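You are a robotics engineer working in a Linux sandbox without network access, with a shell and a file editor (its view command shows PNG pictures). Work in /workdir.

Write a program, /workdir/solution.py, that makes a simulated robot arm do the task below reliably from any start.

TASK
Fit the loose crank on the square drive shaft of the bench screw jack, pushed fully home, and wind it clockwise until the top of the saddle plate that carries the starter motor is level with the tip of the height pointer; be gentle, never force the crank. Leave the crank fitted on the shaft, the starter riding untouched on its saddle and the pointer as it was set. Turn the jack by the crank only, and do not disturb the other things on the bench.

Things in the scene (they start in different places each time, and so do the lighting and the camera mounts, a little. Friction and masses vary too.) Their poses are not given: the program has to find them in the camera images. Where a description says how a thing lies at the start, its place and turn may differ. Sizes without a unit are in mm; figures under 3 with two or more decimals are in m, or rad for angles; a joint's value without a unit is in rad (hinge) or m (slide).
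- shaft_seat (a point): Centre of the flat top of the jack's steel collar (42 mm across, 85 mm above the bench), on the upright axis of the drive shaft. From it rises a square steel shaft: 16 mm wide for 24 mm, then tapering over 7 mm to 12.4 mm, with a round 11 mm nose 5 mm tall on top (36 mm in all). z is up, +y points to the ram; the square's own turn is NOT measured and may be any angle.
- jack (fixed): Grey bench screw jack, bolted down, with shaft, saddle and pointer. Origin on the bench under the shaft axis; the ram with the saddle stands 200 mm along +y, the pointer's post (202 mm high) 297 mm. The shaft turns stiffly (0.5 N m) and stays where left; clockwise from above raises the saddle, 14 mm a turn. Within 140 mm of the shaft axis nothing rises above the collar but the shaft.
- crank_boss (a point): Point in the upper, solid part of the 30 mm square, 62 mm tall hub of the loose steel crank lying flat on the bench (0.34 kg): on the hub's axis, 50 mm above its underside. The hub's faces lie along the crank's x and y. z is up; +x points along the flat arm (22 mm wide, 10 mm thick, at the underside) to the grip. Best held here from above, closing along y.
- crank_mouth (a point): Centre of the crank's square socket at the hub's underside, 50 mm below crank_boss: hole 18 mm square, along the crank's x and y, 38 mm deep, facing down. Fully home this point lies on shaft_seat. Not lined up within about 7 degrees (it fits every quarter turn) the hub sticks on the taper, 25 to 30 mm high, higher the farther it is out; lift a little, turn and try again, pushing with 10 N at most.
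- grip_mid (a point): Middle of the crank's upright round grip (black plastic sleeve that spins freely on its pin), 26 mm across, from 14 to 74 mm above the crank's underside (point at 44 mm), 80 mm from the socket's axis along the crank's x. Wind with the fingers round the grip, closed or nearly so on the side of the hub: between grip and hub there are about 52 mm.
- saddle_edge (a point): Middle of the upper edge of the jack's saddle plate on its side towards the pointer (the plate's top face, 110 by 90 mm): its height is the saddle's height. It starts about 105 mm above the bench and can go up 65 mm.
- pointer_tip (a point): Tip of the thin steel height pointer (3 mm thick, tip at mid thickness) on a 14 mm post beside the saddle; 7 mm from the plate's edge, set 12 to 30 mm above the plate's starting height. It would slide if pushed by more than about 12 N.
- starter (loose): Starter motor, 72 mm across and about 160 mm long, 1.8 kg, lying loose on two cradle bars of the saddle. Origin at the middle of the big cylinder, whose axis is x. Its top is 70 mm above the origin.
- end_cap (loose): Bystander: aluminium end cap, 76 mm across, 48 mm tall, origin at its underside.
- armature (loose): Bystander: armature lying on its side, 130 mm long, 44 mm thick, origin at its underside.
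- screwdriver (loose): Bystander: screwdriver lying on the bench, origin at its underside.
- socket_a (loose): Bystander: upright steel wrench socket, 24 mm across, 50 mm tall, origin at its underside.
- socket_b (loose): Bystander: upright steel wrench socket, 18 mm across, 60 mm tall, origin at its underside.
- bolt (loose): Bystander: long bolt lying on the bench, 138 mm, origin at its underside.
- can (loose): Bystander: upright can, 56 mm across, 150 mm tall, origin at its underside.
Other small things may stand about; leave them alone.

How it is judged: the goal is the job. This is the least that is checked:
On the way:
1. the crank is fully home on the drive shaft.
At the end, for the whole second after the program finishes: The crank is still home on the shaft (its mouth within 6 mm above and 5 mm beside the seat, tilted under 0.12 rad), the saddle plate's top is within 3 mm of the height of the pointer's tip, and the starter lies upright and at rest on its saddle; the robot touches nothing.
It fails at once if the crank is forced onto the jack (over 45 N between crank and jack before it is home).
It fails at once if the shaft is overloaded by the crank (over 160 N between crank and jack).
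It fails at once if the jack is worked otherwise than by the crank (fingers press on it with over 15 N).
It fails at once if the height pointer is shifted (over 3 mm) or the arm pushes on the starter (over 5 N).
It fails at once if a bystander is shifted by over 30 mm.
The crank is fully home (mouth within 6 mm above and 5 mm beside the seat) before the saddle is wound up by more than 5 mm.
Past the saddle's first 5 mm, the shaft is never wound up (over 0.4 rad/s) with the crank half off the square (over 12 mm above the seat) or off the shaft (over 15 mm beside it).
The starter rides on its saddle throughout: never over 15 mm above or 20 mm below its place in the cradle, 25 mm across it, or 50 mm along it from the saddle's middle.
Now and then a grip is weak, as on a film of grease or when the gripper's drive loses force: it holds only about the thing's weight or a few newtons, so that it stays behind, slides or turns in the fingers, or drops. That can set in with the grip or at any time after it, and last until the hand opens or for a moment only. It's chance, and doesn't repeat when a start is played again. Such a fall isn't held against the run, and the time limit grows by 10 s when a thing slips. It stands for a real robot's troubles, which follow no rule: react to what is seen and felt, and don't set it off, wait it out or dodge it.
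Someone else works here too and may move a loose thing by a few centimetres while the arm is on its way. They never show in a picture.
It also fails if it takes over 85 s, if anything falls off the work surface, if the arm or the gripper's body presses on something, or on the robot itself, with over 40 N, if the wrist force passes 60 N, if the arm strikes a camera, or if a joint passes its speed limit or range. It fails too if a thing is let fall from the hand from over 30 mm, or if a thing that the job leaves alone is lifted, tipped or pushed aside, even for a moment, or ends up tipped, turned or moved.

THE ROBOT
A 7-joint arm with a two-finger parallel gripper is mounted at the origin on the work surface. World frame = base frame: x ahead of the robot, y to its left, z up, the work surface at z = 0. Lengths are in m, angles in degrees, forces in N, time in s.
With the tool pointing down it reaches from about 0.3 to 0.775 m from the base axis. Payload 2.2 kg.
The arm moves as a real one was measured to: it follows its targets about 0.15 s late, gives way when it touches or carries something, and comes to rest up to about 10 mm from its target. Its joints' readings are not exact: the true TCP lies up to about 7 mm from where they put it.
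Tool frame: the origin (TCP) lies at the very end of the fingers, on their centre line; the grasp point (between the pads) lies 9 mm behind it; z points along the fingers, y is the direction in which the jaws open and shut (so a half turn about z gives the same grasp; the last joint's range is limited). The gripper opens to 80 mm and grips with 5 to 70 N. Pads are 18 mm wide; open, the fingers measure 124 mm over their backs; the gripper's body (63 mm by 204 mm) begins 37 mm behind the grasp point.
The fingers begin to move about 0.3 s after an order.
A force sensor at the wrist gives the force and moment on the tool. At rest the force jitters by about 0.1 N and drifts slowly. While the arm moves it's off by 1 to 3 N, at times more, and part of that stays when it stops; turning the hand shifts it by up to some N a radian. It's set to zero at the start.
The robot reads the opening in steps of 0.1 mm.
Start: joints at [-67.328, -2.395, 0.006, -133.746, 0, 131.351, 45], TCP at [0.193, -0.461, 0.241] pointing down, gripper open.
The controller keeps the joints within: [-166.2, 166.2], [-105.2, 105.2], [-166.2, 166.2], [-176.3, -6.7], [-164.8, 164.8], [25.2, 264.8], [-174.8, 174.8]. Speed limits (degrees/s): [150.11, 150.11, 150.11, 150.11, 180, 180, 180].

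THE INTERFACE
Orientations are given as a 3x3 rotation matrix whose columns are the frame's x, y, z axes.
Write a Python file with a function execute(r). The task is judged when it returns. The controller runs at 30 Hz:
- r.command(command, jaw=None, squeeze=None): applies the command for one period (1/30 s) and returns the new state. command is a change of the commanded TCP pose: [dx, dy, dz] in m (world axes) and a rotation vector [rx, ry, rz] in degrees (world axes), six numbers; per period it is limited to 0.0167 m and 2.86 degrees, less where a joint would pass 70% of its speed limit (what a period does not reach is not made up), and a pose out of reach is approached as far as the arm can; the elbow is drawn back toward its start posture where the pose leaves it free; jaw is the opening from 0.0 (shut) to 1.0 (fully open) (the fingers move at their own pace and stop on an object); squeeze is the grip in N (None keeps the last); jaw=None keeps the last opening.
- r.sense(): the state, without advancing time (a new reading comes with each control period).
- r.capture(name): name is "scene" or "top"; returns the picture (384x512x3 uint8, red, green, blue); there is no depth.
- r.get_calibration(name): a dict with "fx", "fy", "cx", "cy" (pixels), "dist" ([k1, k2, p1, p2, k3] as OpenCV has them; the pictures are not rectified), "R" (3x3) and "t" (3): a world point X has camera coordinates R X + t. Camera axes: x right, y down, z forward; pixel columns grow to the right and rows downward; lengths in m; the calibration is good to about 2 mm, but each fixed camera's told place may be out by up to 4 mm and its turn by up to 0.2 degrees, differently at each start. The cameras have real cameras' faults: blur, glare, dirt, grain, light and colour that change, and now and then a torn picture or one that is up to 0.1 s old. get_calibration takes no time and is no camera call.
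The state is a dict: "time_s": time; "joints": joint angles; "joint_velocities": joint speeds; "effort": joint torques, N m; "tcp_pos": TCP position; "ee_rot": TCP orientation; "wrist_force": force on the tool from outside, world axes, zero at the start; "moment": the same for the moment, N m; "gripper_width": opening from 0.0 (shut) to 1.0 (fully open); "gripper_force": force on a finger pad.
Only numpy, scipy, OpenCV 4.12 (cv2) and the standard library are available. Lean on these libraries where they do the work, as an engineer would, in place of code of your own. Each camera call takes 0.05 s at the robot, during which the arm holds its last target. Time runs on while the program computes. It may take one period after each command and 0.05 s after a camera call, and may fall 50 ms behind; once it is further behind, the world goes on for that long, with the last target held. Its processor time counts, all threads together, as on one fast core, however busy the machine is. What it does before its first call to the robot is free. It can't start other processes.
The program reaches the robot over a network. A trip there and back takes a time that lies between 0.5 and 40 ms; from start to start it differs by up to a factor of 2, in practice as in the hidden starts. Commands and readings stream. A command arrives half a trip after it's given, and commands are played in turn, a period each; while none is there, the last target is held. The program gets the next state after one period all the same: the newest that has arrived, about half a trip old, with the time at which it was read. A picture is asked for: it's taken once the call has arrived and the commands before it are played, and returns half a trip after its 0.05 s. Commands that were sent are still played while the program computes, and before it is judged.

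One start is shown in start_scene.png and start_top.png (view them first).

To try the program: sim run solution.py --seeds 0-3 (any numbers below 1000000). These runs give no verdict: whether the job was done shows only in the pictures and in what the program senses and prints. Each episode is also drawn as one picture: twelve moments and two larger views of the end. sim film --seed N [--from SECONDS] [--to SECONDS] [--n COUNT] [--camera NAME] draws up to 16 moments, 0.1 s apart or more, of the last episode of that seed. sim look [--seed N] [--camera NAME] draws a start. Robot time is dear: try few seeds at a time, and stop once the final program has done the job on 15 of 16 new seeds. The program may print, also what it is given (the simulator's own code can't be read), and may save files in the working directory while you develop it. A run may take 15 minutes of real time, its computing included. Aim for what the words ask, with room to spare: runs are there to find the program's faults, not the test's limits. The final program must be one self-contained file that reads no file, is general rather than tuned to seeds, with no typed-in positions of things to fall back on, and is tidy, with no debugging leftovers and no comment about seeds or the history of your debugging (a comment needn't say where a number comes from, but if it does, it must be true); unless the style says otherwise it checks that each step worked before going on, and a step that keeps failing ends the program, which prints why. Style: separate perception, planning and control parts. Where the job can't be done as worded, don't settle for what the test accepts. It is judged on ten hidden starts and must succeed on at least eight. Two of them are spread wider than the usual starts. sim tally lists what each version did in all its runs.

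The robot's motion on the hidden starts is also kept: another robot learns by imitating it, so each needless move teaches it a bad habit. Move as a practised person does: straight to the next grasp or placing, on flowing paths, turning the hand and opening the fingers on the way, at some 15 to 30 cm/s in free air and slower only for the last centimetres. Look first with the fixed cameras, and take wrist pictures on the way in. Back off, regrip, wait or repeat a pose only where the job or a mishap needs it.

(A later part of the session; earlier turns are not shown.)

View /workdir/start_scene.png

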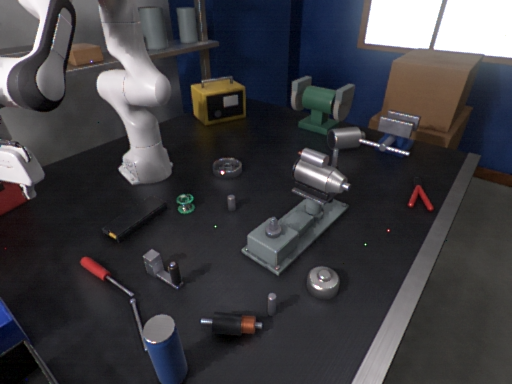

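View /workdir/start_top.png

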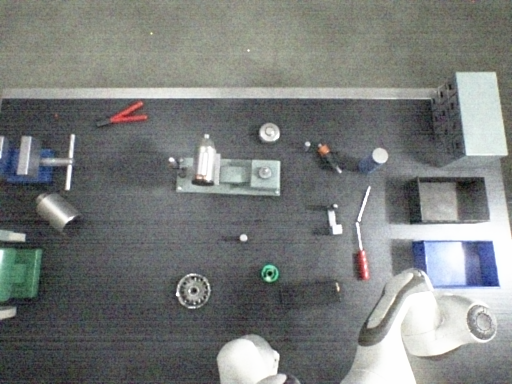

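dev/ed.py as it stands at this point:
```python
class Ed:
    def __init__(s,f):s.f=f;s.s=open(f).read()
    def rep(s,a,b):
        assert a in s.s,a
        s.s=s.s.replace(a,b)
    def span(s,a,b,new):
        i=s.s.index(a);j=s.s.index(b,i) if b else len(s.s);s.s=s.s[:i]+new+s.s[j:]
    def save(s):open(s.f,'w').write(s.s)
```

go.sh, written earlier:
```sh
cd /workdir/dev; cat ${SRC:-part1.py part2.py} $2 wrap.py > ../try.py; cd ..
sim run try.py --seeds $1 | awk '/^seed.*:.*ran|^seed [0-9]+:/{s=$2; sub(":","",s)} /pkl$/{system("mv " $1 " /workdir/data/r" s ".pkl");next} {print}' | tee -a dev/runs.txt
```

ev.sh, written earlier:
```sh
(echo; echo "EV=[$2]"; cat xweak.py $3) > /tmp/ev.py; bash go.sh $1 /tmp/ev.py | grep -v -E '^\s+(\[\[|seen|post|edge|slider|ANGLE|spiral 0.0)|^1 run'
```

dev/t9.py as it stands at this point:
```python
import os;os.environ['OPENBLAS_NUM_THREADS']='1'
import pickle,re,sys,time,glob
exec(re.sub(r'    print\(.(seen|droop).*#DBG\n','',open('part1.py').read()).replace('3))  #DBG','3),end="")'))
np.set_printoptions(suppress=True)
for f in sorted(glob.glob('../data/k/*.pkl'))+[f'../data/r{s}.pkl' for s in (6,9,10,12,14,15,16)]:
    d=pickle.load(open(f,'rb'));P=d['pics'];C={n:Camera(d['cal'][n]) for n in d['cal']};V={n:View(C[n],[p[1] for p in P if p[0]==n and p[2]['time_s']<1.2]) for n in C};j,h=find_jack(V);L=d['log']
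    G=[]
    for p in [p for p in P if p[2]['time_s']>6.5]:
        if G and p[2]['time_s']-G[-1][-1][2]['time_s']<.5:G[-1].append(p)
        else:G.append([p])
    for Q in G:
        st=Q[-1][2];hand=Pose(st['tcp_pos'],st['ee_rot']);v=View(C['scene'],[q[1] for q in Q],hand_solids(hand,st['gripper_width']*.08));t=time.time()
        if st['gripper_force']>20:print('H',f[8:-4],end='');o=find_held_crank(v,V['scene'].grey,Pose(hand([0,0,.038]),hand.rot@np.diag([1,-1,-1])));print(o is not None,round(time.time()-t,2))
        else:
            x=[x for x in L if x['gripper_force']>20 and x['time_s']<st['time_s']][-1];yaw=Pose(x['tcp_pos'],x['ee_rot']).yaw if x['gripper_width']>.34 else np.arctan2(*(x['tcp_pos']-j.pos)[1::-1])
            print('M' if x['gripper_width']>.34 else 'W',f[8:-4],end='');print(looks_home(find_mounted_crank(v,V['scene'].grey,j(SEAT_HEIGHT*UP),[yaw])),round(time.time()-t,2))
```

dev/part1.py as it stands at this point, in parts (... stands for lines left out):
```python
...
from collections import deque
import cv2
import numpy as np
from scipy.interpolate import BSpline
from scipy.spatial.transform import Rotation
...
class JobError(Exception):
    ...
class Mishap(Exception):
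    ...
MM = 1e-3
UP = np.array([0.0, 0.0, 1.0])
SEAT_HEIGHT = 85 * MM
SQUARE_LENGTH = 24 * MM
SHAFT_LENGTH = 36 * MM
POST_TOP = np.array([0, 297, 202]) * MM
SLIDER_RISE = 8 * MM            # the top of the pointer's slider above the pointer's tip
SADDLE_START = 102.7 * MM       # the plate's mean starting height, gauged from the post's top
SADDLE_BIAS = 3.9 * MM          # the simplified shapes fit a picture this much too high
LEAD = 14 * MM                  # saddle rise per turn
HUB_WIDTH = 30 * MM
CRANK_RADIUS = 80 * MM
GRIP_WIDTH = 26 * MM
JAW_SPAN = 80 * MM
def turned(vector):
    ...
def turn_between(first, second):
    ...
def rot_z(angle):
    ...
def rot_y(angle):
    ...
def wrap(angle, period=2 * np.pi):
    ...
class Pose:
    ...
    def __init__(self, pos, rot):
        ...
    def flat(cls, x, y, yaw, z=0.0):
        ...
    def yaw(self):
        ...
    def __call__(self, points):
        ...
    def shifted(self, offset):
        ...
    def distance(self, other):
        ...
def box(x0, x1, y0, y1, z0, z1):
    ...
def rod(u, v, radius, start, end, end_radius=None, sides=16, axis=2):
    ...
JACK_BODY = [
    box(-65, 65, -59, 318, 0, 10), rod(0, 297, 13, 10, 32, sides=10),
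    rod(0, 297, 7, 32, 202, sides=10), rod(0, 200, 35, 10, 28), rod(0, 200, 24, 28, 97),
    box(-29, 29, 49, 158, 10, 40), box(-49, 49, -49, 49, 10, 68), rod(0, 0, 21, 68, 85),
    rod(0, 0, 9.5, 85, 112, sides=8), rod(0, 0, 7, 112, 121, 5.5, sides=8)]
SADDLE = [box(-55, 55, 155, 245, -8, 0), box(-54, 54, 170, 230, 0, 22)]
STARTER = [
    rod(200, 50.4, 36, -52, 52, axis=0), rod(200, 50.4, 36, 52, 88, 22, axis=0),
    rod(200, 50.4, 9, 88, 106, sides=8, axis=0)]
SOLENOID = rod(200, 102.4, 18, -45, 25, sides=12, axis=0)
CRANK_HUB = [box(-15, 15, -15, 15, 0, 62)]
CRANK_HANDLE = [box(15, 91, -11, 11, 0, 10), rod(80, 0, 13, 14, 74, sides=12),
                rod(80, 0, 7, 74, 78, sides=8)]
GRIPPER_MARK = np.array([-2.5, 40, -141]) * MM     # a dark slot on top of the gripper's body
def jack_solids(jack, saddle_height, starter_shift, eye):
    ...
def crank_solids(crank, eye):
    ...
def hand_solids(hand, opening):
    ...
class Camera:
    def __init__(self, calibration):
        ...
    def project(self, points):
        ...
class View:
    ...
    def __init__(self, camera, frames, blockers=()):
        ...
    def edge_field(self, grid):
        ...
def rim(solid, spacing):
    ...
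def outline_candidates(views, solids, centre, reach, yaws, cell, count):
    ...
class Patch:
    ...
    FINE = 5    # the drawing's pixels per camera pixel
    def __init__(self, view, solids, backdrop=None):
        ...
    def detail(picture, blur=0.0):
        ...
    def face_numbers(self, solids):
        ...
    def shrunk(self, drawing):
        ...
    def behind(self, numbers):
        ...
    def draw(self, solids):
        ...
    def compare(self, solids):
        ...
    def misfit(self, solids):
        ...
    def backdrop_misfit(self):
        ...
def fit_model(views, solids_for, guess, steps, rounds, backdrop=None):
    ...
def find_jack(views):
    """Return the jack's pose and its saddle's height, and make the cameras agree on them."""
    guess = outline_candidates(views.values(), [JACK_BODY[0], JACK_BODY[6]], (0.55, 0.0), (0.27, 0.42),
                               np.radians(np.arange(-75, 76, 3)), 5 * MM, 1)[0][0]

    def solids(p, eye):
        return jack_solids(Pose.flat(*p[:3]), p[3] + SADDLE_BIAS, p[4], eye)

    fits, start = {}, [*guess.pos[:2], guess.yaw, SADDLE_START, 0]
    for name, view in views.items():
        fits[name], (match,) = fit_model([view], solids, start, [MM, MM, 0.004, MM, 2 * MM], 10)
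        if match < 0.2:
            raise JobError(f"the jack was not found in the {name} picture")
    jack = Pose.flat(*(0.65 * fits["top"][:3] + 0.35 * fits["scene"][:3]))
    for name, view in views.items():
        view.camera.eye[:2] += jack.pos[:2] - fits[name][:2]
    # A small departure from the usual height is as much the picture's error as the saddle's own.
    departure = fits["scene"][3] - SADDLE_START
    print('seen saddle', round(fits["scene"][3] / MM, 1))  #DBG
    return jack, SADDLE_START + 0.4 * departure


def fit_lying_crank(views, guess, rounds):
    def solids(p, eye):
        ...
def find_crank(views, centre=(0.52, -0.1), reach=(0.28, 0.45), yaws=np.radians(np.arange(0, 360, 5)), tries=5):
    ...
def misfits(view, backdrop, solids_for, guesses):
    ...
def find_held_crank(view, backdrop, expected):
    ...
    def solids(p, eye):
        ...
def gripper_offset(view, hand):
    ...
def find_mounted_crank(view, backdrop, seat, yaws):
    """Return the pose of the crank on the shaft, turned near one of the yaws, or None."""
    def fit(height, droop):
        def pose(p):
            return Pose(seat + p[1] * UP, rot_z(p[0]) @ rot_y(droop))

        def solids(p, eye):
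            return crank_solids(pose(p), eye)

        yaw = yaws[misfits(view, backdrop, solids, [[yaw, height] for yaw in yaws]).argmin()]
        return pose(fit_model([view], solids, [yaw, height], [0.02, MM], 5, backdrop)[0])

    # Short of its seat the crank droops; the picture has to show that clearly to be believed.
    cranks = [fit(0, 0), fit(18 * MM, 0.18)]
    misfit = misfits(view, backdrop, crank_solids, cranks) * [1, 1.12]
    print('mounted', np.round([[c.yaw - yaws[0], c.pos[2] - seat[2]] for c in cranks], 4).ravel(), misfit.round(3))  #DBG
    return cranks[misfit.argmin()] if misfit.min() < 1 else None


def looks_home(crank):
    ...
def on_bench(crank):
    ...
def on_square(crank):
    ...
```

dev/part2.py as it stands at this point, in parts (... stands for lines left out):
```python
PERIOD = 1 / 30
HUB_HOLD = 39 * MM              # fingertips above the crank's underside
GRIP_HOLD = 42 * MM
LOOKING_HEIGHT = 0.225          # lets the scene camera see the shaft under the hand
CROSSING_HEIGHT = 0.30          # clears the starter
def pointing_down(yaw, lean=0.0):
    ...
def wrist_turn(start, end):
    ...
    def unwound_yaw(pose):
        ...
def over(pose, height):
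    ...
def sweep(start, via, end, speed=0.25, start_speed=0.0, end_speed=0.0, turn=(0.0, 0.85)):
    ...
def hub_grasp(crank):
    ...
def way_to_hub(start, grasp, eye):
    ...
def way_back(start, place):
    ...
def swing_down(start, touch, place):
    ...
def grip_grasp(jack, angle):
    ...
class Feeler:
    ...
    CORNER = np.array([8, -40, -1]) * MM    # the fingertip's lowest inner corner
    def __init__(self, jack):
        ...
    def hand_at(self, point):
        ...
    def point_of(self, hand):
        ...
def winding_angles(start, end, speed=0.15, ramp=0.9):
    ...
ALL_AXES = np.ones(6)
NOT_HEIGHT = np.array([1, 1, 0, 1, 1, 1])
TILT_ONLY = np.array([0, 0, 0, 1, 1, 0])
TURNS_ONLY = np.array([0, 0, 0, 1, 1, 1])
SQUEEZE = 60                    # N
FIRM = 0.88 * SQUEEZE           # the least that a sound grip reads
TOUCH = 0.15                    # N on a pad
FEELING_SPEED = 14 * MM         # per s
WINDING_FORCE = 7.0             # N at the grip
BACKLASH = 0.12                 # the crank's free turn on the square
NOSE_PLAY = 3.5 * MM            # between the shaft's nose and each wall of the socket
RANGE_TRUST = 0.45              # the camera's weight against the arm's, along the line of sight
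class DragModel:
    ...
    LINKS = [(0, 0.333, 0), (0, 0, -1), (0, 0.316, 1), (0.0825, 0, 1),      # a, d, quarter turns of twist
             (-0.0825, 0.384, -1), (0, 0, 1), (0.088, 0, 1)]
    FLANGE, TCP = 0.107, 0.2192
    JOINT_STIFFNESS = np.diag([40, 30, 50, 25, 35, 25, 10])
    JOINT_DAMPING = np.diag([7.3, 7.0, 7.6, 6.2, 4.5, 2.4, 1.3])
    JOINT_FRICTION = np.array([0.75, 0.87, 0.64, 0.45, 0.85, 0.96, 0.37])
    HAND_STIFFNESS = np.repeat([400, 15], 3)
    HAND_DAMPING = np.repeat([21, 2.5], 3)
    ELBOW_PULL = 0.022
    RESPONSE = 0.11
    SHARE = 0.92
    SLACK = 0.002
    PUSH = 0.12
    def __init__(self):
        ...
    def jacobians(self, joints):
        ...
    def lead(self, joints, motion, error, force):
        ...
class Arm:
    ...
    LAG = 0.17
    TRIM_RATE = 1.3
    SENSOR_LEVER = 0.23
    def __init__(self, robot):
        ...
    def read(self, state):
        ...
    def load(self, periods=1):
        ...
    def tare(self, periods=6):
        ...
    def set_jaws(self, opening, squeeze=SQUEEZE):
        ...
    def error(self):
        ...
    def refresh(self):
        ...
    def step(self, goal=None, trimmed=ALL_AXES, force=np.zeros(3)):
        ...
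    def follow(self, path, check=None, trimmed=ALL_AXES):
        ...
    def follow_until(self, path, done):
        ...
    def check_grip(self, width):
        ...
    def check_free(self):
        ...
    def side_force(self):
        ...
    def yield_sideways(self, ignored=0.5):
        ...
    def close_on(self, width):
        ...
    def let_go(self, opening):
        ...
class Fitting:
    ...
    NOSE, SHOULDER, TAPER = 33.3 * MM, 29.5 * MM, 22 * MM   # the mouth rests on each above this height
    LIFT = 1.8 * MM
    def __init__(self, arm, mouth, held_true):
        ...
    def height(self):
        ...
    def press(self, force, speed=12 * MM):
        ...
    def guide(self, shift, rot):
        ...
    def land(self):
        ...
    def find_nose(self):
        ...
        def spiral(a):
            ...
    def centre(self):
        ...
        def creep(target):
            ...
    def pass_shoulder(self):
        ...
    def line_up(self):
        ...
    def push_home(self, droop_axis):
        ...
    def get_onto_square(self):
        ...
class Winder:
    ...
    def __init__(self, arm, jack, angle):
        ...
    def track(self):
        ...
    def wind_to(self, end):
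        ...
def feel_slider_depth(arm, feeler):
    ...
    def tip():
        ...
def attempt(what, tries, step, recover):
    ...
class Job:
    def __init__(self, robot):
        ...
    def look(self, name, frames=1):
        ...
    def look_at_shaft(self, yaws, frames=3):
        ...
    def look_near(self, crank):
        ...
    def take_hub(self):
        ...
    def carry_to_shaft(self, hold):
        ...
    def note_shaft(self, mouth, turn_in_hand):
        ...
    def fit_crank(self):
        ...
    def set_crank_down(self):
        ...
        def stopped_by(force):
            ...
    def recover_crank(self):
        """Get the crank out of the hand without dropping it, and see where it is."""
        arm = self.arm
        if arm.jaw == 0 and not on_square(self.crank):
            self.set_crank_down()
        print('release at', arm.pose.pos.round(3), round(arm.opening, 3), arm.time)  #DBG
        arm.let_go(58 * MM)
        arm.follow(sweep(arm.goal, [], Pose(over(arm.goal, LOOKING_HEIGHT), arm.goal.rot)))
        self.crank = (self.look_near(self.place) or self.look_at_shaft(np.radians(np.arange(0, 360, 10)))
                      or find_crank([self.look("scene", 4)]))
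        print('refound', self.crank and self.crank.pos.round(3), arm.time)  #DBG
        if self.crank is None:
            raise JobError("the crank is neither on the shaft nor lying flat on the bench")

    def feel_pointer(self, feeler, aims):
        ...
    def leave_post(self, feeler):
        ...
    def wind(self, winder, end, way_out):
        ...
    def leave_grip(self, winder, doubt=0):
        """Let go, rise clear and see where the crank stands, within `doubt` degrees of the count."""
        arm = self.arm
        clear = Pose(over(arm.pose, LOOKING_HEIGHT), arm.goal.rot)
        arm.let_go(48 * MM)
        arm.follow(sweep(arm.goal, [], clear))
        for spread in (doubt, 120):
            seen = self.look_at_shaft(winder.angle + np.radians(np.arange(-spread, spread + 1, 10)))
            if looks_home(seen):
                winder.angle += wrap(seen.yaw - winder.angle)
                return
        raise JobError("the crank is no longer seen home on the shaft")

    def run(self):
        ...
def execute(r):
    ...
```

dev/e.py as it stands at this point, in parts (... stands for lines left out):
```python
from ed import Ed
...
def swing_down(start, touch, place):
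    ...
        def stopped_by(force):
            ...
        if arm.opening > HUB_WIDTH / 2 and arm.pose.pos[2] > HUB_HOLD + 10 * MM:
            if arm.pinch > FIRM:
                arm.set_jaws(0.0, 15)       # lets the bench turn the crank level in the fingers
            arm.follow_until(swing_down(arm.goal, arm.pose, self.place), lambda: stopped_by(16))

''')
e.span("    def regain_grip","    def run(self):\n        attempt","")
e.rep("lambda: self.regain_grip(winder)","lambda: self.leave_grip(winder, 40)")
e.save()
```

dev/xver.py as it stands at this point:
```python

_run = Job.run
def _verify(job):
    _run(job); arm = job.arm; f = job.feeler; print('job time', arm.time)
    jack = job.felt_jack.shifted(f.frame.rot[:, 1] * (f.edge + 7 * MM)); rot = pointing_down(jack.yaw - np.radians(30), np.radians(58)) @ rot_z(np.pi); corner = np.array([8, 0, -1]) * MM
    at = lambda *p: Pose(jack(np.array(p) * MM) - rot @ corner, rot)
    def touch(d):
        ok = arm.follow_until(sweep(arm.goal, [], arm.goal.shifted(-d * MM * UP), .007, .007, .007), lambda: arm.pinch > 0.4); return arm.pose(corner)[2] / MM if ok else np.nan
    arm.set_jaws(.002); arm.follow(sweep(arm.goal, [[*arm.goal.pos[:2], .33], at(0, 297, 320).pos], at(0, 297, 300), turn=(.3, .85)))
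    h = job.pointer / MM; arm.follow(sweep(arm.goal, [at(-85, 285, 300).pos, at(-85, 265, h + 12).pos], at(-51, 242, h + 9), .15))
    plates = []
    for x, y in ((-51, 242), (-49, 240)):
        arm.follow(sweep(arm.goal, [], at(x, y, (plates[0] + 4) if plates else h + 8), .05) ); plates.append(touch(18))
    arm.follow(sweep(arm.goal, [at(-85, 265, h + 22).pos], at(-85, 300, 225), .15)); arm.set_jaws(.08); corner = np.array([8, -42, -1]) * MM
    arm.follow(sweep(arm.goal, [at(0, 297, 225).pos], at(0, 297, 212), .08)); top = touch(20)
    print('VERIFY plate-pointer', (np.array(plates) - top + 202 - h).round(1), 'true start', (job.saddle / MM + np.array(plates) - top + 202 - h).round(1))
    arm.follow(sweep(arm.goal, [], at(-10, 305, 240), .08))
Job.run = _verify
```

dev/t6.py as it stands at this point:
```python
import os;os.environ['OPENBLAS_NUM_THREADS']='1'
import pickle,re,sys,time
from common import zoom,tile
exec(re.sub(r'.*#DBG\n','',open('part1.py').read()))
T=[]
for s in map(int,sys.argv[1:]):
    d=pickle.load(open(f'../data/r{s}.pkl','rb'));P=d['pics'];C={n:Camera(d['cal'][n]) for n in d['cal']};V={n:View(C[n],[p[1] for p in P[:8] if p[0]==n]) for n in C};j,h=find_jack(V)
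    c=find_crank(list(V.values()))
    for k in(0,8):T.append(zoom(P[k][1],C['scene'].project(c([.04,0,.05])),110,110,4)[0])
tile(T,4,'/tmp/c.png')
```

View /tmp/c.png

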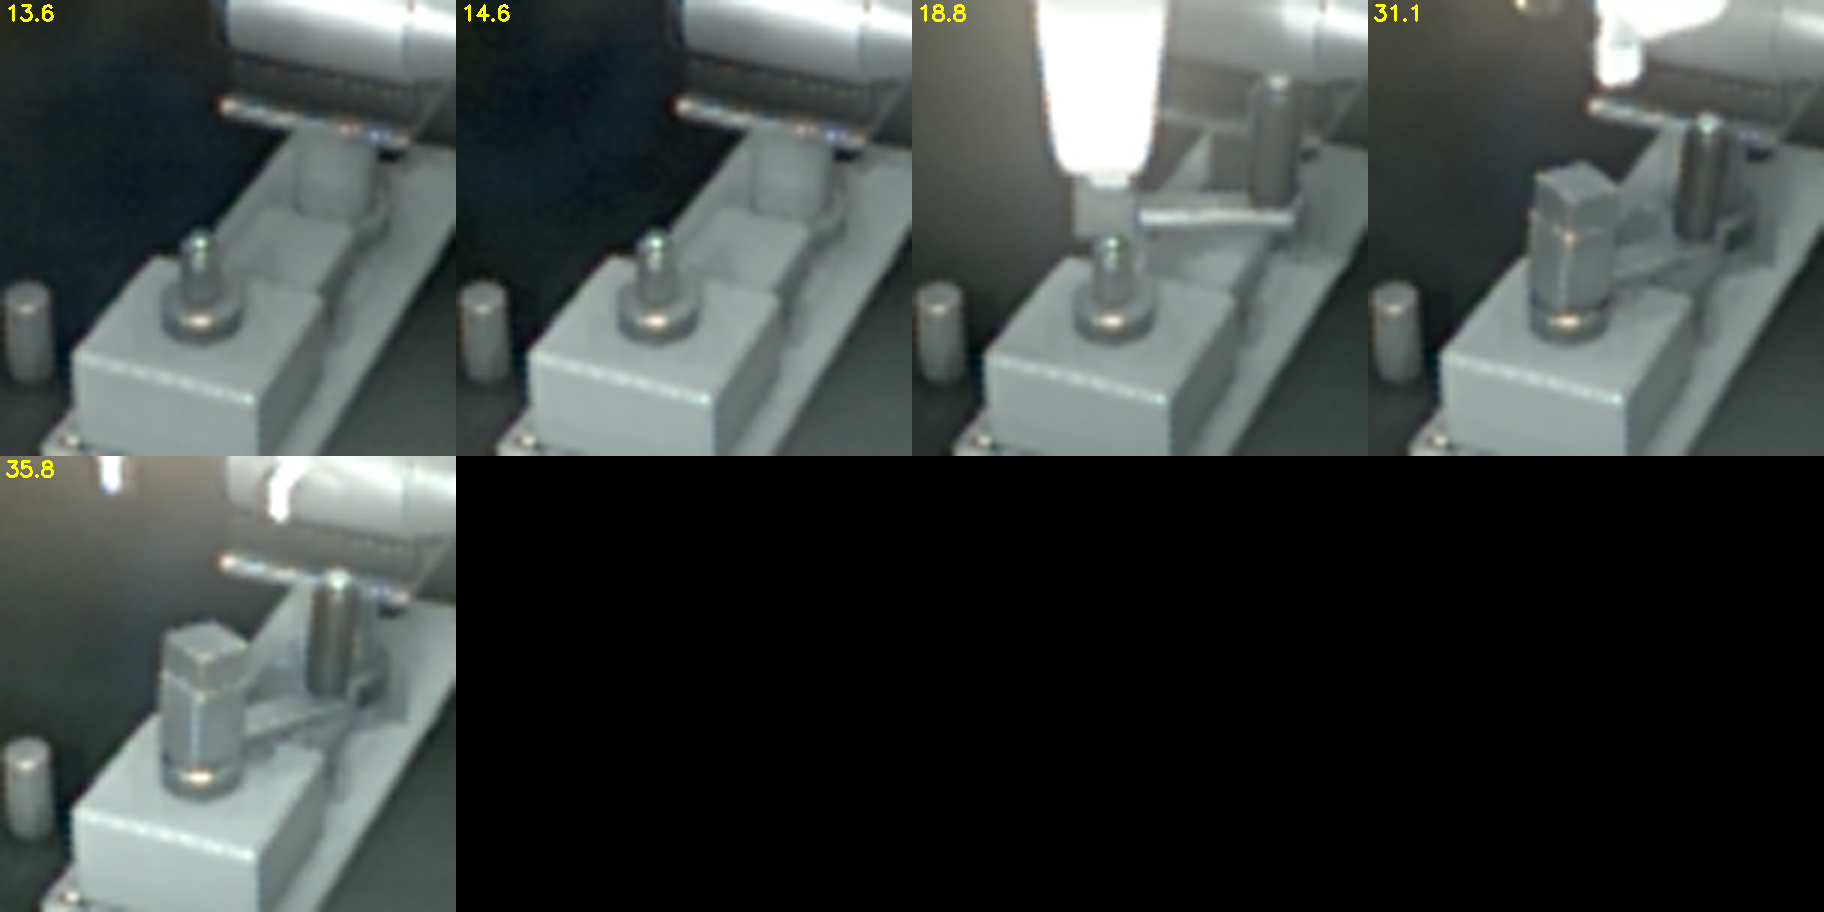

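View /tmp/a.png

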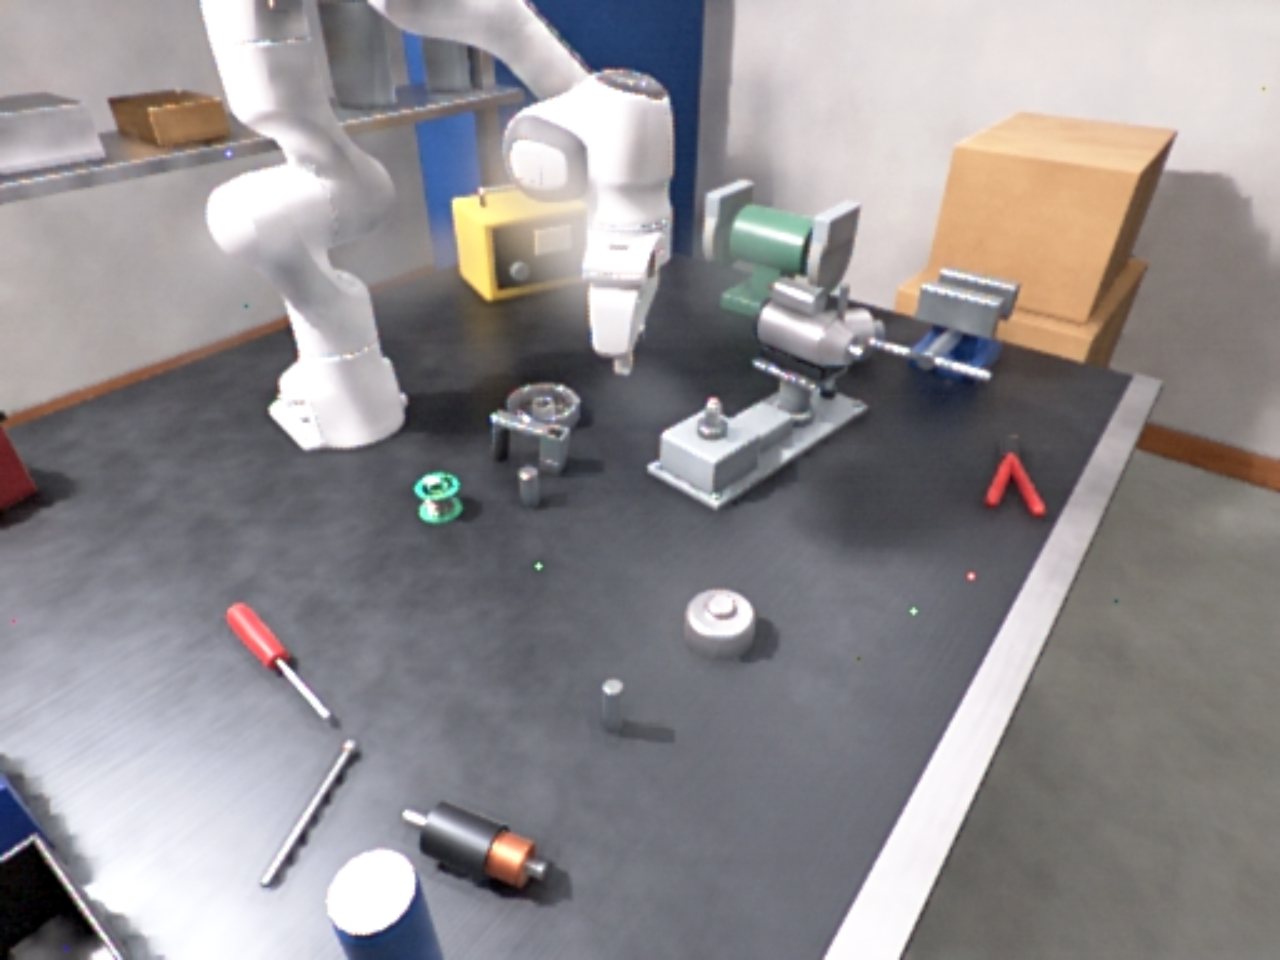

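```bash
cd /workdir/dev && python3 t9.py | grep -E "c73|c98"; python3 - <<'E'
import pickle,re
exec(re.sub(r'.*#DBG\n','',open('part1.py').read()))
np.set_printoptions(precision=2,suppress=True,linewidth=200)
for s in (73,4,5,6,7,8,9,10,11,12,14,15):
    d=pickle.load(open(f'../data/r{s}.pkl','rb'));P=d['pics'];C={n:Camera(d['cal'][n]) for n in d['cal']};V={n:View(C[n],[p[1] for p in P[:8] if p[0]==n]) for n in C};j,h=find_jack(V)
    for Q in [P[8:9]]+([P[-3:]] if s==73 else []):
        st=Q[-1][2];v=View(C['scene'],[q[1] for q in Q],hand_solids(Pose(st['tcp_pos'],st['ee_rot']),st['gripper_width']*.08))
        print(s,np.array([misfits(v,V['scene'].grey,crank_solids,[Pose(j(SEAT_HEIGHT*UP),rot_z(y))])[0] for y in np.arange(.4,2.6,.1)]))
E
```

```text
M k/c73mounted [ 0.0069  0.0057 -0.0024  0.0177] [5.844 6.357]False 0.06
M k/c73mounted [ 0.0053  0.0056 -0.0258  0.0178] [5.812 6.332]False 0.08
H k/c73True 0.13
M k/c73mounted [-0.0067  0.004   0.0844  0.0136] [0.847 1.07 ]True 0.07
M k/c73mounted [-0.002   0.0038  0.0187  0.0114] [0.944 1.09 ]True 0.06
M k/c98mounted [-0.0122  0.0048 -0.0451  0.0206] [1.496 1.738]False 0.08
M k/c98mounted [-0.001   0.0042 -0.0229  0.0211] [1.44  1.658]False 0.07
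M k/c98mounted [-0.0185  0.0016  0.1402  0.0152] [1.851 2.071]False 0.06
73 [5.36 5.43 5.48 5.07 5.13 5.26 5.06 5.08 5.03 4.78 4.58 4.75 5.03 5.23 5.56 5.55 5.32 5.21 4.84 4.24 4.55 4.37]
73 [1.04 1.   0.99 1.   1.   0.99 0.99 0.95 0.86 0.86 0.94 0.97 0.99 1.01 1.04 1.   0.99 0.94 0.9  0.88 0.9  0.87]
4 [2.82 2.98 3.17 3.21 3.23 3.35 3.23 3.04 2.66 2.66 2.55 2.51 2.57 2.65 2.8  2.84 3.22 3.31 3.51 3.51 3.46 3.31]
5 [1.25 1.28 1.27 1.26 1.27 1.3  1.32 1.3  1.24 1.2  1.2  1.15 1.12 1.13 1.14 1.15 1.18 1.17 1.17 1.17 1.17 1.16]
6 [2.26 2.35 2.53 2.6  2.56 2.61 2.68 2.65 2.47 2.07 1.82 1.8  1.66 1.64 1.62 1.66 1.74 1.75 2.03 2.06 1.94 1.83]
7 [7.64 7.98 8.01 8.28 8.39 8.67 8.5  8.75 8.64 7.7  5.94 6.34 5.72 5.47 5.78 6.11 6.27 6.81 7.18 6.69 6.02 5.73]
8 [ 9.45 10.16 10.46 10.67 10.28 10.23 10.09  9.64  8.62  8.42  8.7   9.    9.38  9.43  8.9   8.21  8.34  8.12  8.11  8.45  7.9   7.46]
9 [1.84 1.83 1.77 1.76 1.72 1.76 1.81 1.75 1.65 1.71 1.64 1.6  1.57 1.67 1.76 1.65 1.66 1.65 1.73 1.59 1.65 1.7 ]
10 [5.78 6.25 6.19 6.24 6.15 6.21 6.09 5.45 4.23 3.8  3.71 3.34 3.38 3.47 3.51 3.67 3.7  3.94 4.13 3.9  3.76 3.49]
11 [2.39 2.42 2.4  2.41 2.62 2.61 2.46 2.28 2.27 2.08 2.02 2.01 2.07 2.17 2.29 2.37 2.4  2.47 2.54 2.57 2.65 2.55]
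12 [ 3.01  3.05  3.1   3.11  2.89  2.54  2.38  2.51  2.5   2.51  3.03  3.04  3.4   4.9   8.05  8.55  9.11  9.64 10.1   9.86  9.28  8.91]
14 [1.49 1.51 1.48 1.44 1.36 1.36 1.39 1.43 1.4  1.44 1.36 1.31 1.29 1.27 1.3  1.3  1.42 1.43 1.37 1.28 1.27 1.26]
15 [1.93 2.07 1.99 1.96 1.93 1.74 1.62 1.82 1.52 1.49 1.48 1.49 1.65 1.6  1.64 1.64 1.89 1.82 3.03 3.16 3.16 3.09]
```

```bash
cd /workdir/dev && cat > e.py <<'E'
from ed import Ed
e=Ed('part1.py')
e.rep("misfit.min() < 1 else","misfit.min() < 1.05 else")
e.rep("SADDLE_START = 102.7 * MM  ","SADDLE_START = 103 * MM    ");e.rep("0.4 * departure","0.45 * departure");e.rep("3.9 * MM","3.8 * MM")
e.save()
e=Ed('part2.py')
e.span("        self.crank = (self.look_near(self.place)","        print('refound'",'''        seen = None if on_square(self.crank) else self.look_near(self.place)
        self.crank = (seen or self.look_at_shaft(arm.pose.yaw + np.array([0, np.pi]))
                      or find_crank([self.look("scene", 4)]))
''')
e.span("        for spread in (doubt, 120)","            if looks_home(seen)",'''        yaws = winder.angle + np.radians(np.arange(-doubt, doubt + 1, 5))
        for frames in (3, 5):
            seen = self.look_at_shaft(yaws, frames)
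''')
e.rep("leave_grip(winder, 40)","leave_grip(winder, 30)")
e.save()
e=Ed('xver.py');e.rep("((-51, 242), (-49, 240))","((-49, 240), (-48, 239))");e.save()
E
python3 e.py; bash ev.sh 73 "('t>4 and z<145',33,999),('t>2.2 and w<27','weak',999)" xver.py; bash go.sh 98,58,38 xver.py
```

```text
seed 73: ran (62.95 s, 1.33 s of it while the program computed)
  peaks (forces smoothed over 0.04 s; joint_speed as a share of its limit): {'wrist_N': 18.5, 'joint_speed': 0.41}
  printed:
    moved (array([-0.0003,  0.0026,  0.    ]), np.float64(0.002))
    droop 0.001 0.35 [-0.0002 -0.0033]
    held [-0.0023  0.0024  0.    ] [-0.003   0.      0.0378] 8.7917
    touch 0.0305 10.2167
    rest 0.0305 10.3
    centred 12.2167
    rest 0.0295 12.7
    EVENT 33 14.8 145
    While fitting the crank: the crank did not come to rest on its seat
    release at [0.474 0.01  0.111] 0.033 19.6833
    mounted [-0.0302  0.0043  0.0687  0.0144] [0.891 0.915]
    refound [0.471 0.008 0.089] 21.5667
    moved None
    touch 0.0043 23.55
    rest 0.0043 23.6
    seated -0.0013 26.6167 True [ 0.068  0.162 -0.984]
    aim error [3.8 0.6] from jack [2.  2.3]
    mounted [-0.023   0.0016  0.0858  0.0143] [0.809 1.091]
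    pointer 0.1294 saddle 0.1045
    EVENT weak 40.7 130
    While winding: the grip on the crank went weak
    mounted [0.3594 0.0016 0.5032 0.0173] [0.662 1.04 ]
    short -0.055 50.15
    mounted [1.26170e+01 2.30000e-03 1.25941e+01 1.16000e-02] [0.71  0.913]
    Done: the crank is home and the saddle is wound up by 24.9 mm.
    job time 51.9333
    VERIFY plate-pointer [-2.2 -2.2] true start [102.3 102.3]
seed 73 drawn, picture: /workdir/pics/film_83_73.png
seed 98: ran (48.16 s, 1.27 s of it while the program computed)
  peaks (forces smoothed over 0.04 s; joint_speed as a share of its limit): {'wrist_N': 10.24, 'joint_speed': 0.35}; upsets: ['crank was moved 30 mm at 3.2 s']
  printed:
    seen saddle 101.1
    [[0.52, 0.78], [0.13, 0.44]]
    [[0.46, 0.76]]
    moved (array([0.0273, 0.0107, 0.    ]), np.float64(0.016))
    droop 0.011 0.55 [-0.0011  0.0015]
    held [-0.0001 -0.0019  0.    ] [0.0016 0.     0.0381] 9.0333
    touch 0.0317 10.375
    spiral 0.0
    rest 0.0316 10.4
    centred 12.1417
    rest 0.0291 12.8
    reverse 0.0262 13.5
    seated 0.0011 15.9083 False [-0.001  0.    -1.   ]
    aim error [0.8 3.3] from jack [ 4.4 -2.2]
    mounted [-0.0251 -0.0009 -0.0689  0.018 ] [0.668 0.936]
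    post [1.3 6.8 8.9] 21.025
    edge -2.2 8.9 22.3917
    slider [  0.8  -4.6 -60. ] -2.2 0.5 [ 0.3 -0.4  0.7] 25.5917
    pointer 0.1251 saddle 0.1021
    ANGLE 25.5
    short -0.059 36.225
    mounted [1.26352e+01 3.00000e-04 1.26092e+01 1.34000e-02] [0.562 0.961]
    Done: the crank is home and the saddle is wound up by 23.0 mm.
    job time 38.0167
    VERIFY plate-pointer [-2.3 -1.4] true start [ 99.8 100.7]
seed 58: ran (48.97 s, 0.9 s of it while the program computed)
  peaks (forces smoothed over 0.04 s; joint_speed as a share of its limit): {'wrist_N': 15.11, 'joint_speed': 0.32}; upsets: ['crank was moved 17 mm at 2.7 s']
  printed:
    seen saddle 102.7
    [[0.55, 0.81], [0.11, 0.51]]
    [[0.33, 0.91]]
    moved (array([-0.0104, -0.0144,  0.    ]), np.float64(-0.012))
    droop -0.0 0.55 [-0.0029  0.0049]
    held [ 0.0002 -0.0057  0.    ] [0.0004 0.     0.0383] 7.95
    touch 0.0319 9.2917
    spiral 0.0
    rest 0.0319 9.4
    centred 11.425
    rest 0.0295 12.2
    rest 0.0291 13.5
    seated 0.0014 15.8917 False [-0.     0.002 -1.   ]
    aim error [0.9 1.8] from jack [ 3.2 -3.1]
    mounted [ 0.0351 -0.0001  0.0716  0.0093] [0.625 0.876]
    post [2.7 8.5 8. ] 20.3083
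    edge -1.5 8.0 21.6083
    slider [  1.1  -3.1 -53.7] -1.5 0.8 [ 0.9 -0.2  1.2] 24.2417
    pointer 0.1323 saddle 0.1029
    ANGLE -10.0
    short -0.086 36.2083
    mounted [ 1.26114e+01 -6.00000e-04  1.25348e+01  2.11000e-02] [0.672 0.995]
    Done: the crank is home and the saddle is wound up by 29.4 mm.
    job time 37.975
    VERIFY plate-pointer [-0.9 -0.5] true start [102.  102.4]
seed 38: ran (8.74 s, 1.26 s of it while the program computed)
  peaks (forces smoothed over 0.04 s; joint_speed as a share of its limit): {'wrist_N': 23.08, 'joint_speed': 0.24}; upsets: ['crank was moved 34 mm at 2.0 s']
  printed:
    seen saddle 104.9
    [[0.63, 0.59], [0.19, 0.43]]
    [[0.03, 0.48]]
    [[0.04, 0.49], [0.2, 0.41]]
    moved None
    While fitting the crank: a finger ran into something
    release at [ 0.374 -0.344  0.062] 0.058 4.2917
    [[0.05, 0.5]]
    [[0.05, 0.51], [0.19, 0.39]]
    mounted [3.1566 0.0053 0.0158 0.0194] [1.328 1.543]
    [[0.16, 0.64], [0.06, 0.53]]
    refound None 7.175
    Stopped: the crank is neither on the shaft nor lying flat on the bench.
seed 38 drawn, picture: /workdir/pics/film_86_38.png
seed 58 drawn, picture: /workdir/pics/film_86_58.png
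seed 98 drawn, picture: /workdir/pics/film_86_98.png
3 run
```

```bash
cd /workdir/dev; cp ../data/r38.pkl ../data/k/c38.pkl; python3 -c "
import pickle,cv2,numpy as np
P=pickle.load(open('../data/r38.pkl','rb'))['pics'];cv2.imwrite('/tmp/a.png',cv2.resize(np.vstack([np.hstack([P[0][1],P[6][1]]),np.hstack([P[8][1],P[-1][1]])])[:,:,::-1],None,fx=1.8,fy=1.8))"
```

View /tmp/a.png

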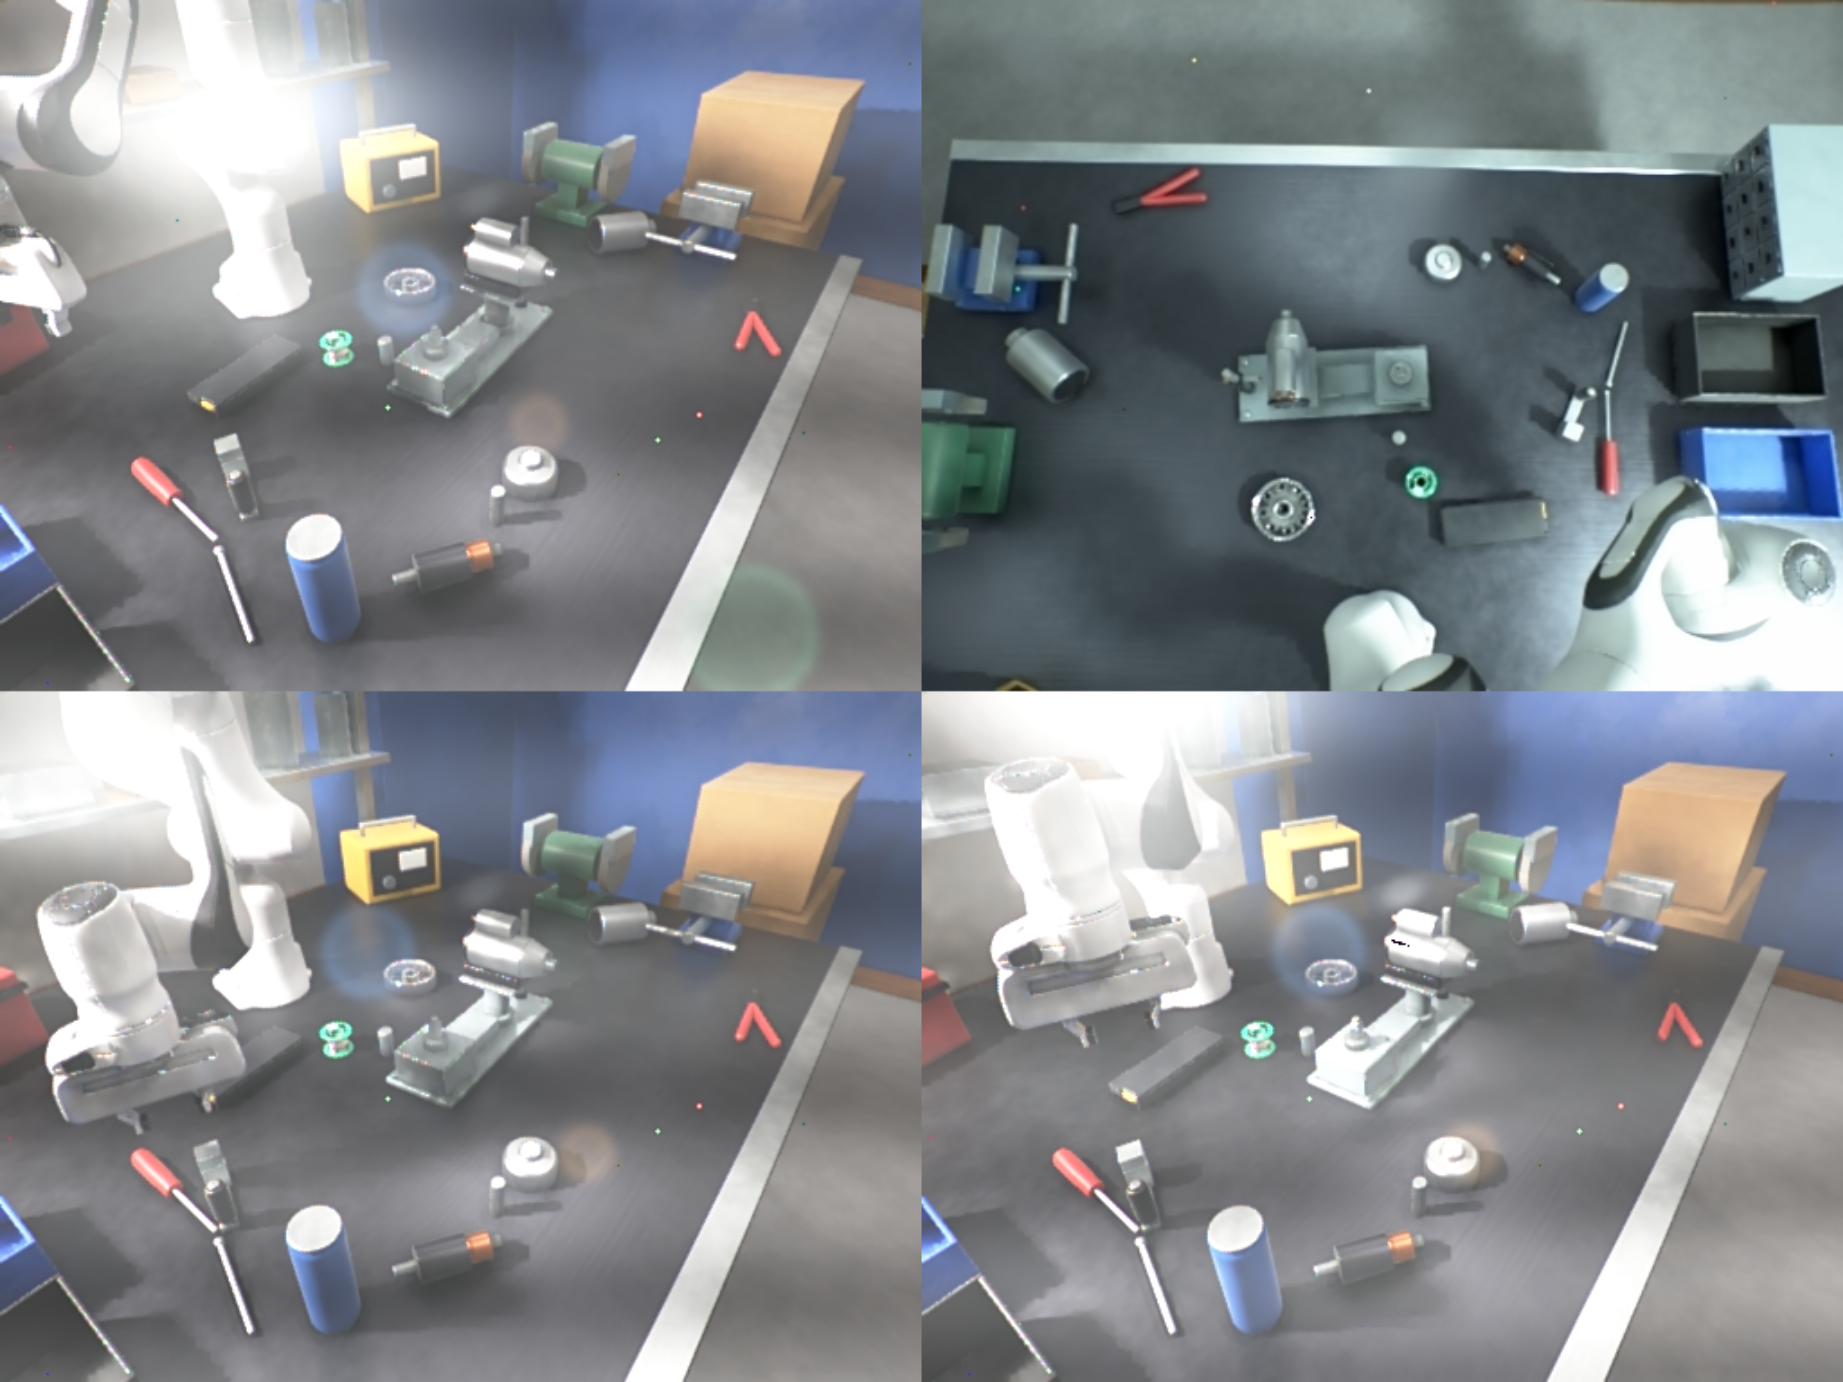

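```bash
cd /workdir/dev && cat > t12.py <<'E'
import os;os.environ['OPENBLAS_NUM_THREADS']='1'
import pickle,re,sys,time,glob
exec(re.sub(r'.*#DBG\n','',open('part1.py').read()))
from multiprocessing import Pool
def w(f):
    d=pickle.load(open(f,'rb'));C={n:Camera(d['cal'][n]) for n in d['cal']};P=d.get('pics')
    V={n:View(C[n],[p[1] for p in P if p[0]==n and p[2]['time_s']<1.2] if P else d[n]) for n in C};j,h=find_jack(V);c=find_crank(list(V.values()))
    Q=[p for p in P or [] if 1.5<p[2]['time_s']<6]
    if Q:st=Q[0][2];v=View(C['scene'],[Q[0][1]],hand_solids(Pose(st['tcp_pos'],st['ee_rot']),st['gripper_width']*.08))
    elif P:return
    else:v=View(C['scene'],d['scene'][:1])
    o='%-6s'%f[8:-4]
    for tops in([CRANK_HUB[0],CRANK_HANDLE[0],CRANK_HANDLE[2]],[CRANK_HUB[0],CRANK_HANDLE[2]]):
        F=outline_candidates([v],tops,c.pos[:2],(.06,.06),c.yaw+np.radians(np.arange(-40,41,5)),.003,2)
        for g,s in F:
            k,m=fit_lying_crank([v],g,6);o+=' [%3.0f %3.0f %5.2f m%.2f s%.2f]'%(*(k.pos-c.pos)[:2]/MM,wrap(k.yaw-c.yaw),m,s)
        o+='   '
    return o
with Pool(4) as P:
    for o in P.imap(w,sorted(glob.glob('../data/[rs]*.pkl'))):
        if o:print(o)
E
python3 t12.py
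```

```text
r0     [  1  -2  0.01 m0.35 s0.66] [ 54 -38 -0.23 m0.08 s0.56]    [  0  -2  0.01 m0.35 s0.96] [ 18 -15  0.26 m0.13 s0.77]   
r10    [  0  -0  0.00 m0.55 s0.94] [  3 -12  0.19 m0.20 s0.52]    [  0  -0  0.00 m0.55 s0.99] [  3 -12  0.19 m0.20 s0.63]   
r11    [  0   0 -0.00 m0.60 s0.89] [ -4 -18  0.25 m0.21 s0.50]    [  0   0 -0.00 m0.60 s1.01] [ -4 -18  0.25 m0.21 s0.61]   
r12    [ -0   0  0.01 m0.58 s0.53] [-12  17  0.15 m0.15 s0.35]    [ -0   0  0.00 m0.61 s0.98] [ 44 -35  0.13 m0.10 s0.69]   
r13    [-18 -27 -0.00 m0.43 s0.86] [-19 -47  0.25 m0.19 s0.56]    [-18 -27 -0.00 m0.43 s0.98] [ 20 -52 -0.36 m0.09 s0.69]   
r14    [ -0   0  0.00 m0.39 s0.59] [ 58 -25 -0.06 m0.10 s0.52]    [ -0   0  0.00 m0.40 s0.98] [ 46 -17  0.25 m0.08 s0.68]   
r15    [  0  -1  0.01 m0.49 s0.75] [  8 -16  0.26 m0.19 s0.53]    [  0  -1  0.01 m0.49 s0.79] [ 11 -20  0.35 m0.19 s0.75]   
r16    [ 20  -5  0.01 m0.50 s0.82] [ 22 -10  0.09 m0.27 s0.52]    [ 20  -5  0.01 m0.50 s0.91] [ 22  -9  0.08 m0.28 s0.66]   
r20    [-20  15 -0.02 m0.35 s0.51] [ 25 -18  0.23 m0.04 s0.42]    [ -4 -49  0.72 m0.05 s0.68] [ 24 -18  0.22 m0.05 s0.64]   
r3     [-12  23  0.01 m0.62 s0.84] [-29  37 -0.26 m0.17 s0.40]    [-12  23  0.01 m0.61 s1.00] [ 51 -10 -0.16 m0.09 s0.67]   
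r38    [  1 -27 -0.72 m0.03 s0.48] [ 43 -52 -0.22 m0.20 s0.43]    [  4 -33 -0.01 m0.43 s0.89] [ 60 -53 -0.27 m0.20 s0.68]   
r4     [ -0  -2  0.00 m0.25 s0.92] [  9 -19  0.29 m0.15 s0.70]    [ -0  -2  0.00 m0.25 s0.98] [  9 -19  0.29 m0.15 s0.86]   
r5     [  2  -2  0.04 m0.39 s0.85] [-12 -16  0.01 m0.13 s0.46]    [  2  -2  0.04 m0.39 s1.00] [ -7   8 -0.08 m0.10 s0.71]   
r58    [-10 -14 -0.01 m0.33 s0.91] [ -6 -33  0.28 m0.14 s0.71]    [-10 -14 -0.01 m0.33 s0.96] [ 30 -44  0.37 m0.04 s0.79]   
r6     [  0  -0 -0.00 m0.61 s0.92] [  0  -2  0.03 m0.37 s0.52]    [  0  -0 -0.00 m0.61 s0.99] [ 51 -31 -0.22 m0.10 s0.64]   
r7     [ -0   1  0.00 m0.57 s0.92] [-18   2  0.02 m0.12 s0.49]    [ -0   1  0.00 m0.57 s0.98] [ 39 -24 -0.30 m0.13 s0.68]   
r70    [-32   3 -0.00 m0.34 s0.63] [-54  19  0.29 m0.25 s0.43]    [-33   3 -0.00 m0.35 s0.87] [-18 -11  0.26 m0.11 s0.72]   
r73    [ -0   3  0.00 m0.34 s0.92] [ 12 -13  0.27 m0.12 s0.63]    [ -0   3  0.00 m0.34 s1.00] [ 12 -13  0.27 m0.12 s0.89]   
r8     [  9  13  0.01 m0.48 s0.75] [ 56 -36  0.25 m0.14 s0.47]    [  9  14  0.01 m0.47 s0.98] [ 28  -1  0.29 m0.12 s0.73]   
r9     [-19 -10  0.02 m0.37 s0.68] [ 20 -24 -0.28 m0.05 s0.58]    [-19 -10  0.02 m0.37 s0.98] [ 20 -24 -0.28 m0.05 s0.67]   
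r98    [ 27  11  0.02 m0.46 s0.76] [ 29  -4  0.20 m0.23 s0.50]    [ 27  11  0.02 m0.47 s0.96] [ 29  -2  0.18 m0.24 s0.64]   
s0     [  1  -2  0.01 m0.45 s0.67] [ 46 -58 -0.43 m0.20 s0.53]    [ -0  -1  0.01 m0.45 s0.99] [ 43 -61  0.39 m0.12 s0.76]   
s1     [  0  -0 -0.01 m0.62 s0.88] [-12  23 -0.32 m0.17 s0.47]    [  0  -0 -0.00 m0.62 s1.00] [ 44 -29 -0.69 m0.23 s0.51]   
s10    [  0  -0  0.00 m0.55 s0.95] [  3 -12  0.18 m0.21 s0.53]    [  0  -0  0.00 m0.55 s0.99] [  3 -12  0.18 m0.21 s0.63]   
s11    [  0  -0  0.00 m0.61 s0.87] [ -4 -19  0.26 m0.23 s0.47]    [  0  -0  0.00 m0.61 s1.01] [ -4 -19  0.26 m0.23 s0.59]   
s12    [ -0   0  0.00 m0.61 s0.49] [-11  17  0.15 m0.14 s0.34]    [ -0   0 -0.00 m0.61 s0.95] [ 43 -37  0.16 m0.08 s0.70]   
s13    [  0  -2 -0.00 m0.44 s0.89] [ -2 -12  0.15 m0.18 s0.52]    [ -0  -1  0.00 m0.43 s1.00] [ 35 -26 -0.38 m0.13 s0.70]   
s14    [  0  -0  0.01 m0.46 s0.56] [ 61 -28 -0.48 m0.03 s0.46]    [  0  -0  0.01 m0.45 s1.01] [ 61 -36  0.05 m0.08 s0.69]   
s15    [  0  -1  0.00 m0.55 s0.90] [  9 -18  0.26 m0.21 s0.54]    [  0  -1  0.00 m0.54 s1.01] [  9 -18  0.25 m0.21 s0.80]   
s16    [  1  -0 -0.00 m0.63 s0.82] [  1  -0 -0.00 m0.62 s0.42]    [  1  -0 -0.00 m0.63 s0.92] [ 57  35  0.05 m0.10 s0.59]   
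s17    [  3  -4  0.04 m0.39 s0.85] [ 15 -17  0.27 m0.15 s0.55]    [  3  -4  0.04 m0.39 s0.87] [ 15 -17  0.27 m0.15 s0.72]   
s18    [  0  -2 -0.01 m0.32 s0.89] [  3 -21  0.27 m0.10 s0.57]    [  0  -2 -0.01 m0.32 s0.97] [ 43 -18 -0.37 m0.09 s0.72]   
s19    [ -0  -0 -0.00 m0.57 s0.95] [  1  16 -0.19 m0.21 s0.51]    [ -0  -0 -0.00 m0.57 s1.02] [  0 -10  0.15 m0.22 s0.62]   
s2     [  1  -1  0.01 m0.40 s0.93] [  9 -15  0.24 m0.14 s0.67]    [  1  -1  0.01 m0.40 s1.02] [  8 -15  0.24 m0.14 s0.77]   
s20    [ -1   0  0.00 m0.42 s0.93] [ 48 -29  0.13 m0.04 s0.45]    [ -1   0  0.00 m0.42 s0.99] [ 57 -58  0.68 m0.08 s0.81]   
s21    [  1  -0 -0.02 m0.50 s0.55] [ 46 -47 -0.07 m0.09 s0.39]    [  0  -1  0.00 m0.57 s0.94] [ 45 -45  0.35 m0.20 s0.61]   
s22    [  0   0  0.00 m0.63 s0.95] [  0  -8  0.12 m0.20 s0.51]    [  0   0  0.00 m0.63 s1.02] [ 48 -22 -0.21 m0.04 s0.60]   
s23    [  1   1 -0.03 m0.51 s0.50] [-45  14  0.05 m0.12 s0.46]    [  1   1 -0.02 m0.56 s0.94] [ 43 -22 -0.10 m0.11 s0.54]   
s3     [ -0   2  0.00 m0.63 s0.78] [ 15  -7 -0.20 m0.15 s0.41]    [ -0   2  0.01 m0.64 s1.01] [ 40 -22 -0.15 m0.09 s0.64]   
s4     [  0  -3 -0.01 m0.32 s0.91] [  7 -16  0.22 m0.20 s0.67]    [ -1  -0  0.02 m0.35 s0.97] [  8 -17  0.24 m0.19 s0.84]   
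s5     [  2  -2  0.05 m0.45 s0.86] [-11  13 -0.20 m0.13 s0.53]    [  2  -2  0.05 m0.44 s1.00] [-11  13 -0.19 m0.14 s0.69]   
s6     [  0  -0  0.00 m0.63 s0.94] [  0  -4  0.07 m0.32 s0.53]    [  0  -0  0.00 m0.63 s1.01] [ 51 -33 -0.20 m0.08 s0.63]   
s7     [ -0   0  0.01 m0.59 s0.92] [-18   2  0.01 m0.13 s0.50]    [ -0   0  0.01 m0.59 s0.97] [ 39 -24 -0.30 m0.13 s0.68]   
s8     [ -1   1  0.01 m0.53 s0.77] [ 47 -49  0.28 m0.15 s0.44]    [ -0   1  0.01 m0.53 s0.97] [ 21 -14  0.29 m0.15 s0.69]   
s9     [  0   0 -0.00 m0.44 s0.86] [ -0 -13  0.18 m0.20 s0.43]    [  0   0 -0.00 m0.44 s1.00] [ 40 -14 -0.28 m0.07 s0.75]
```

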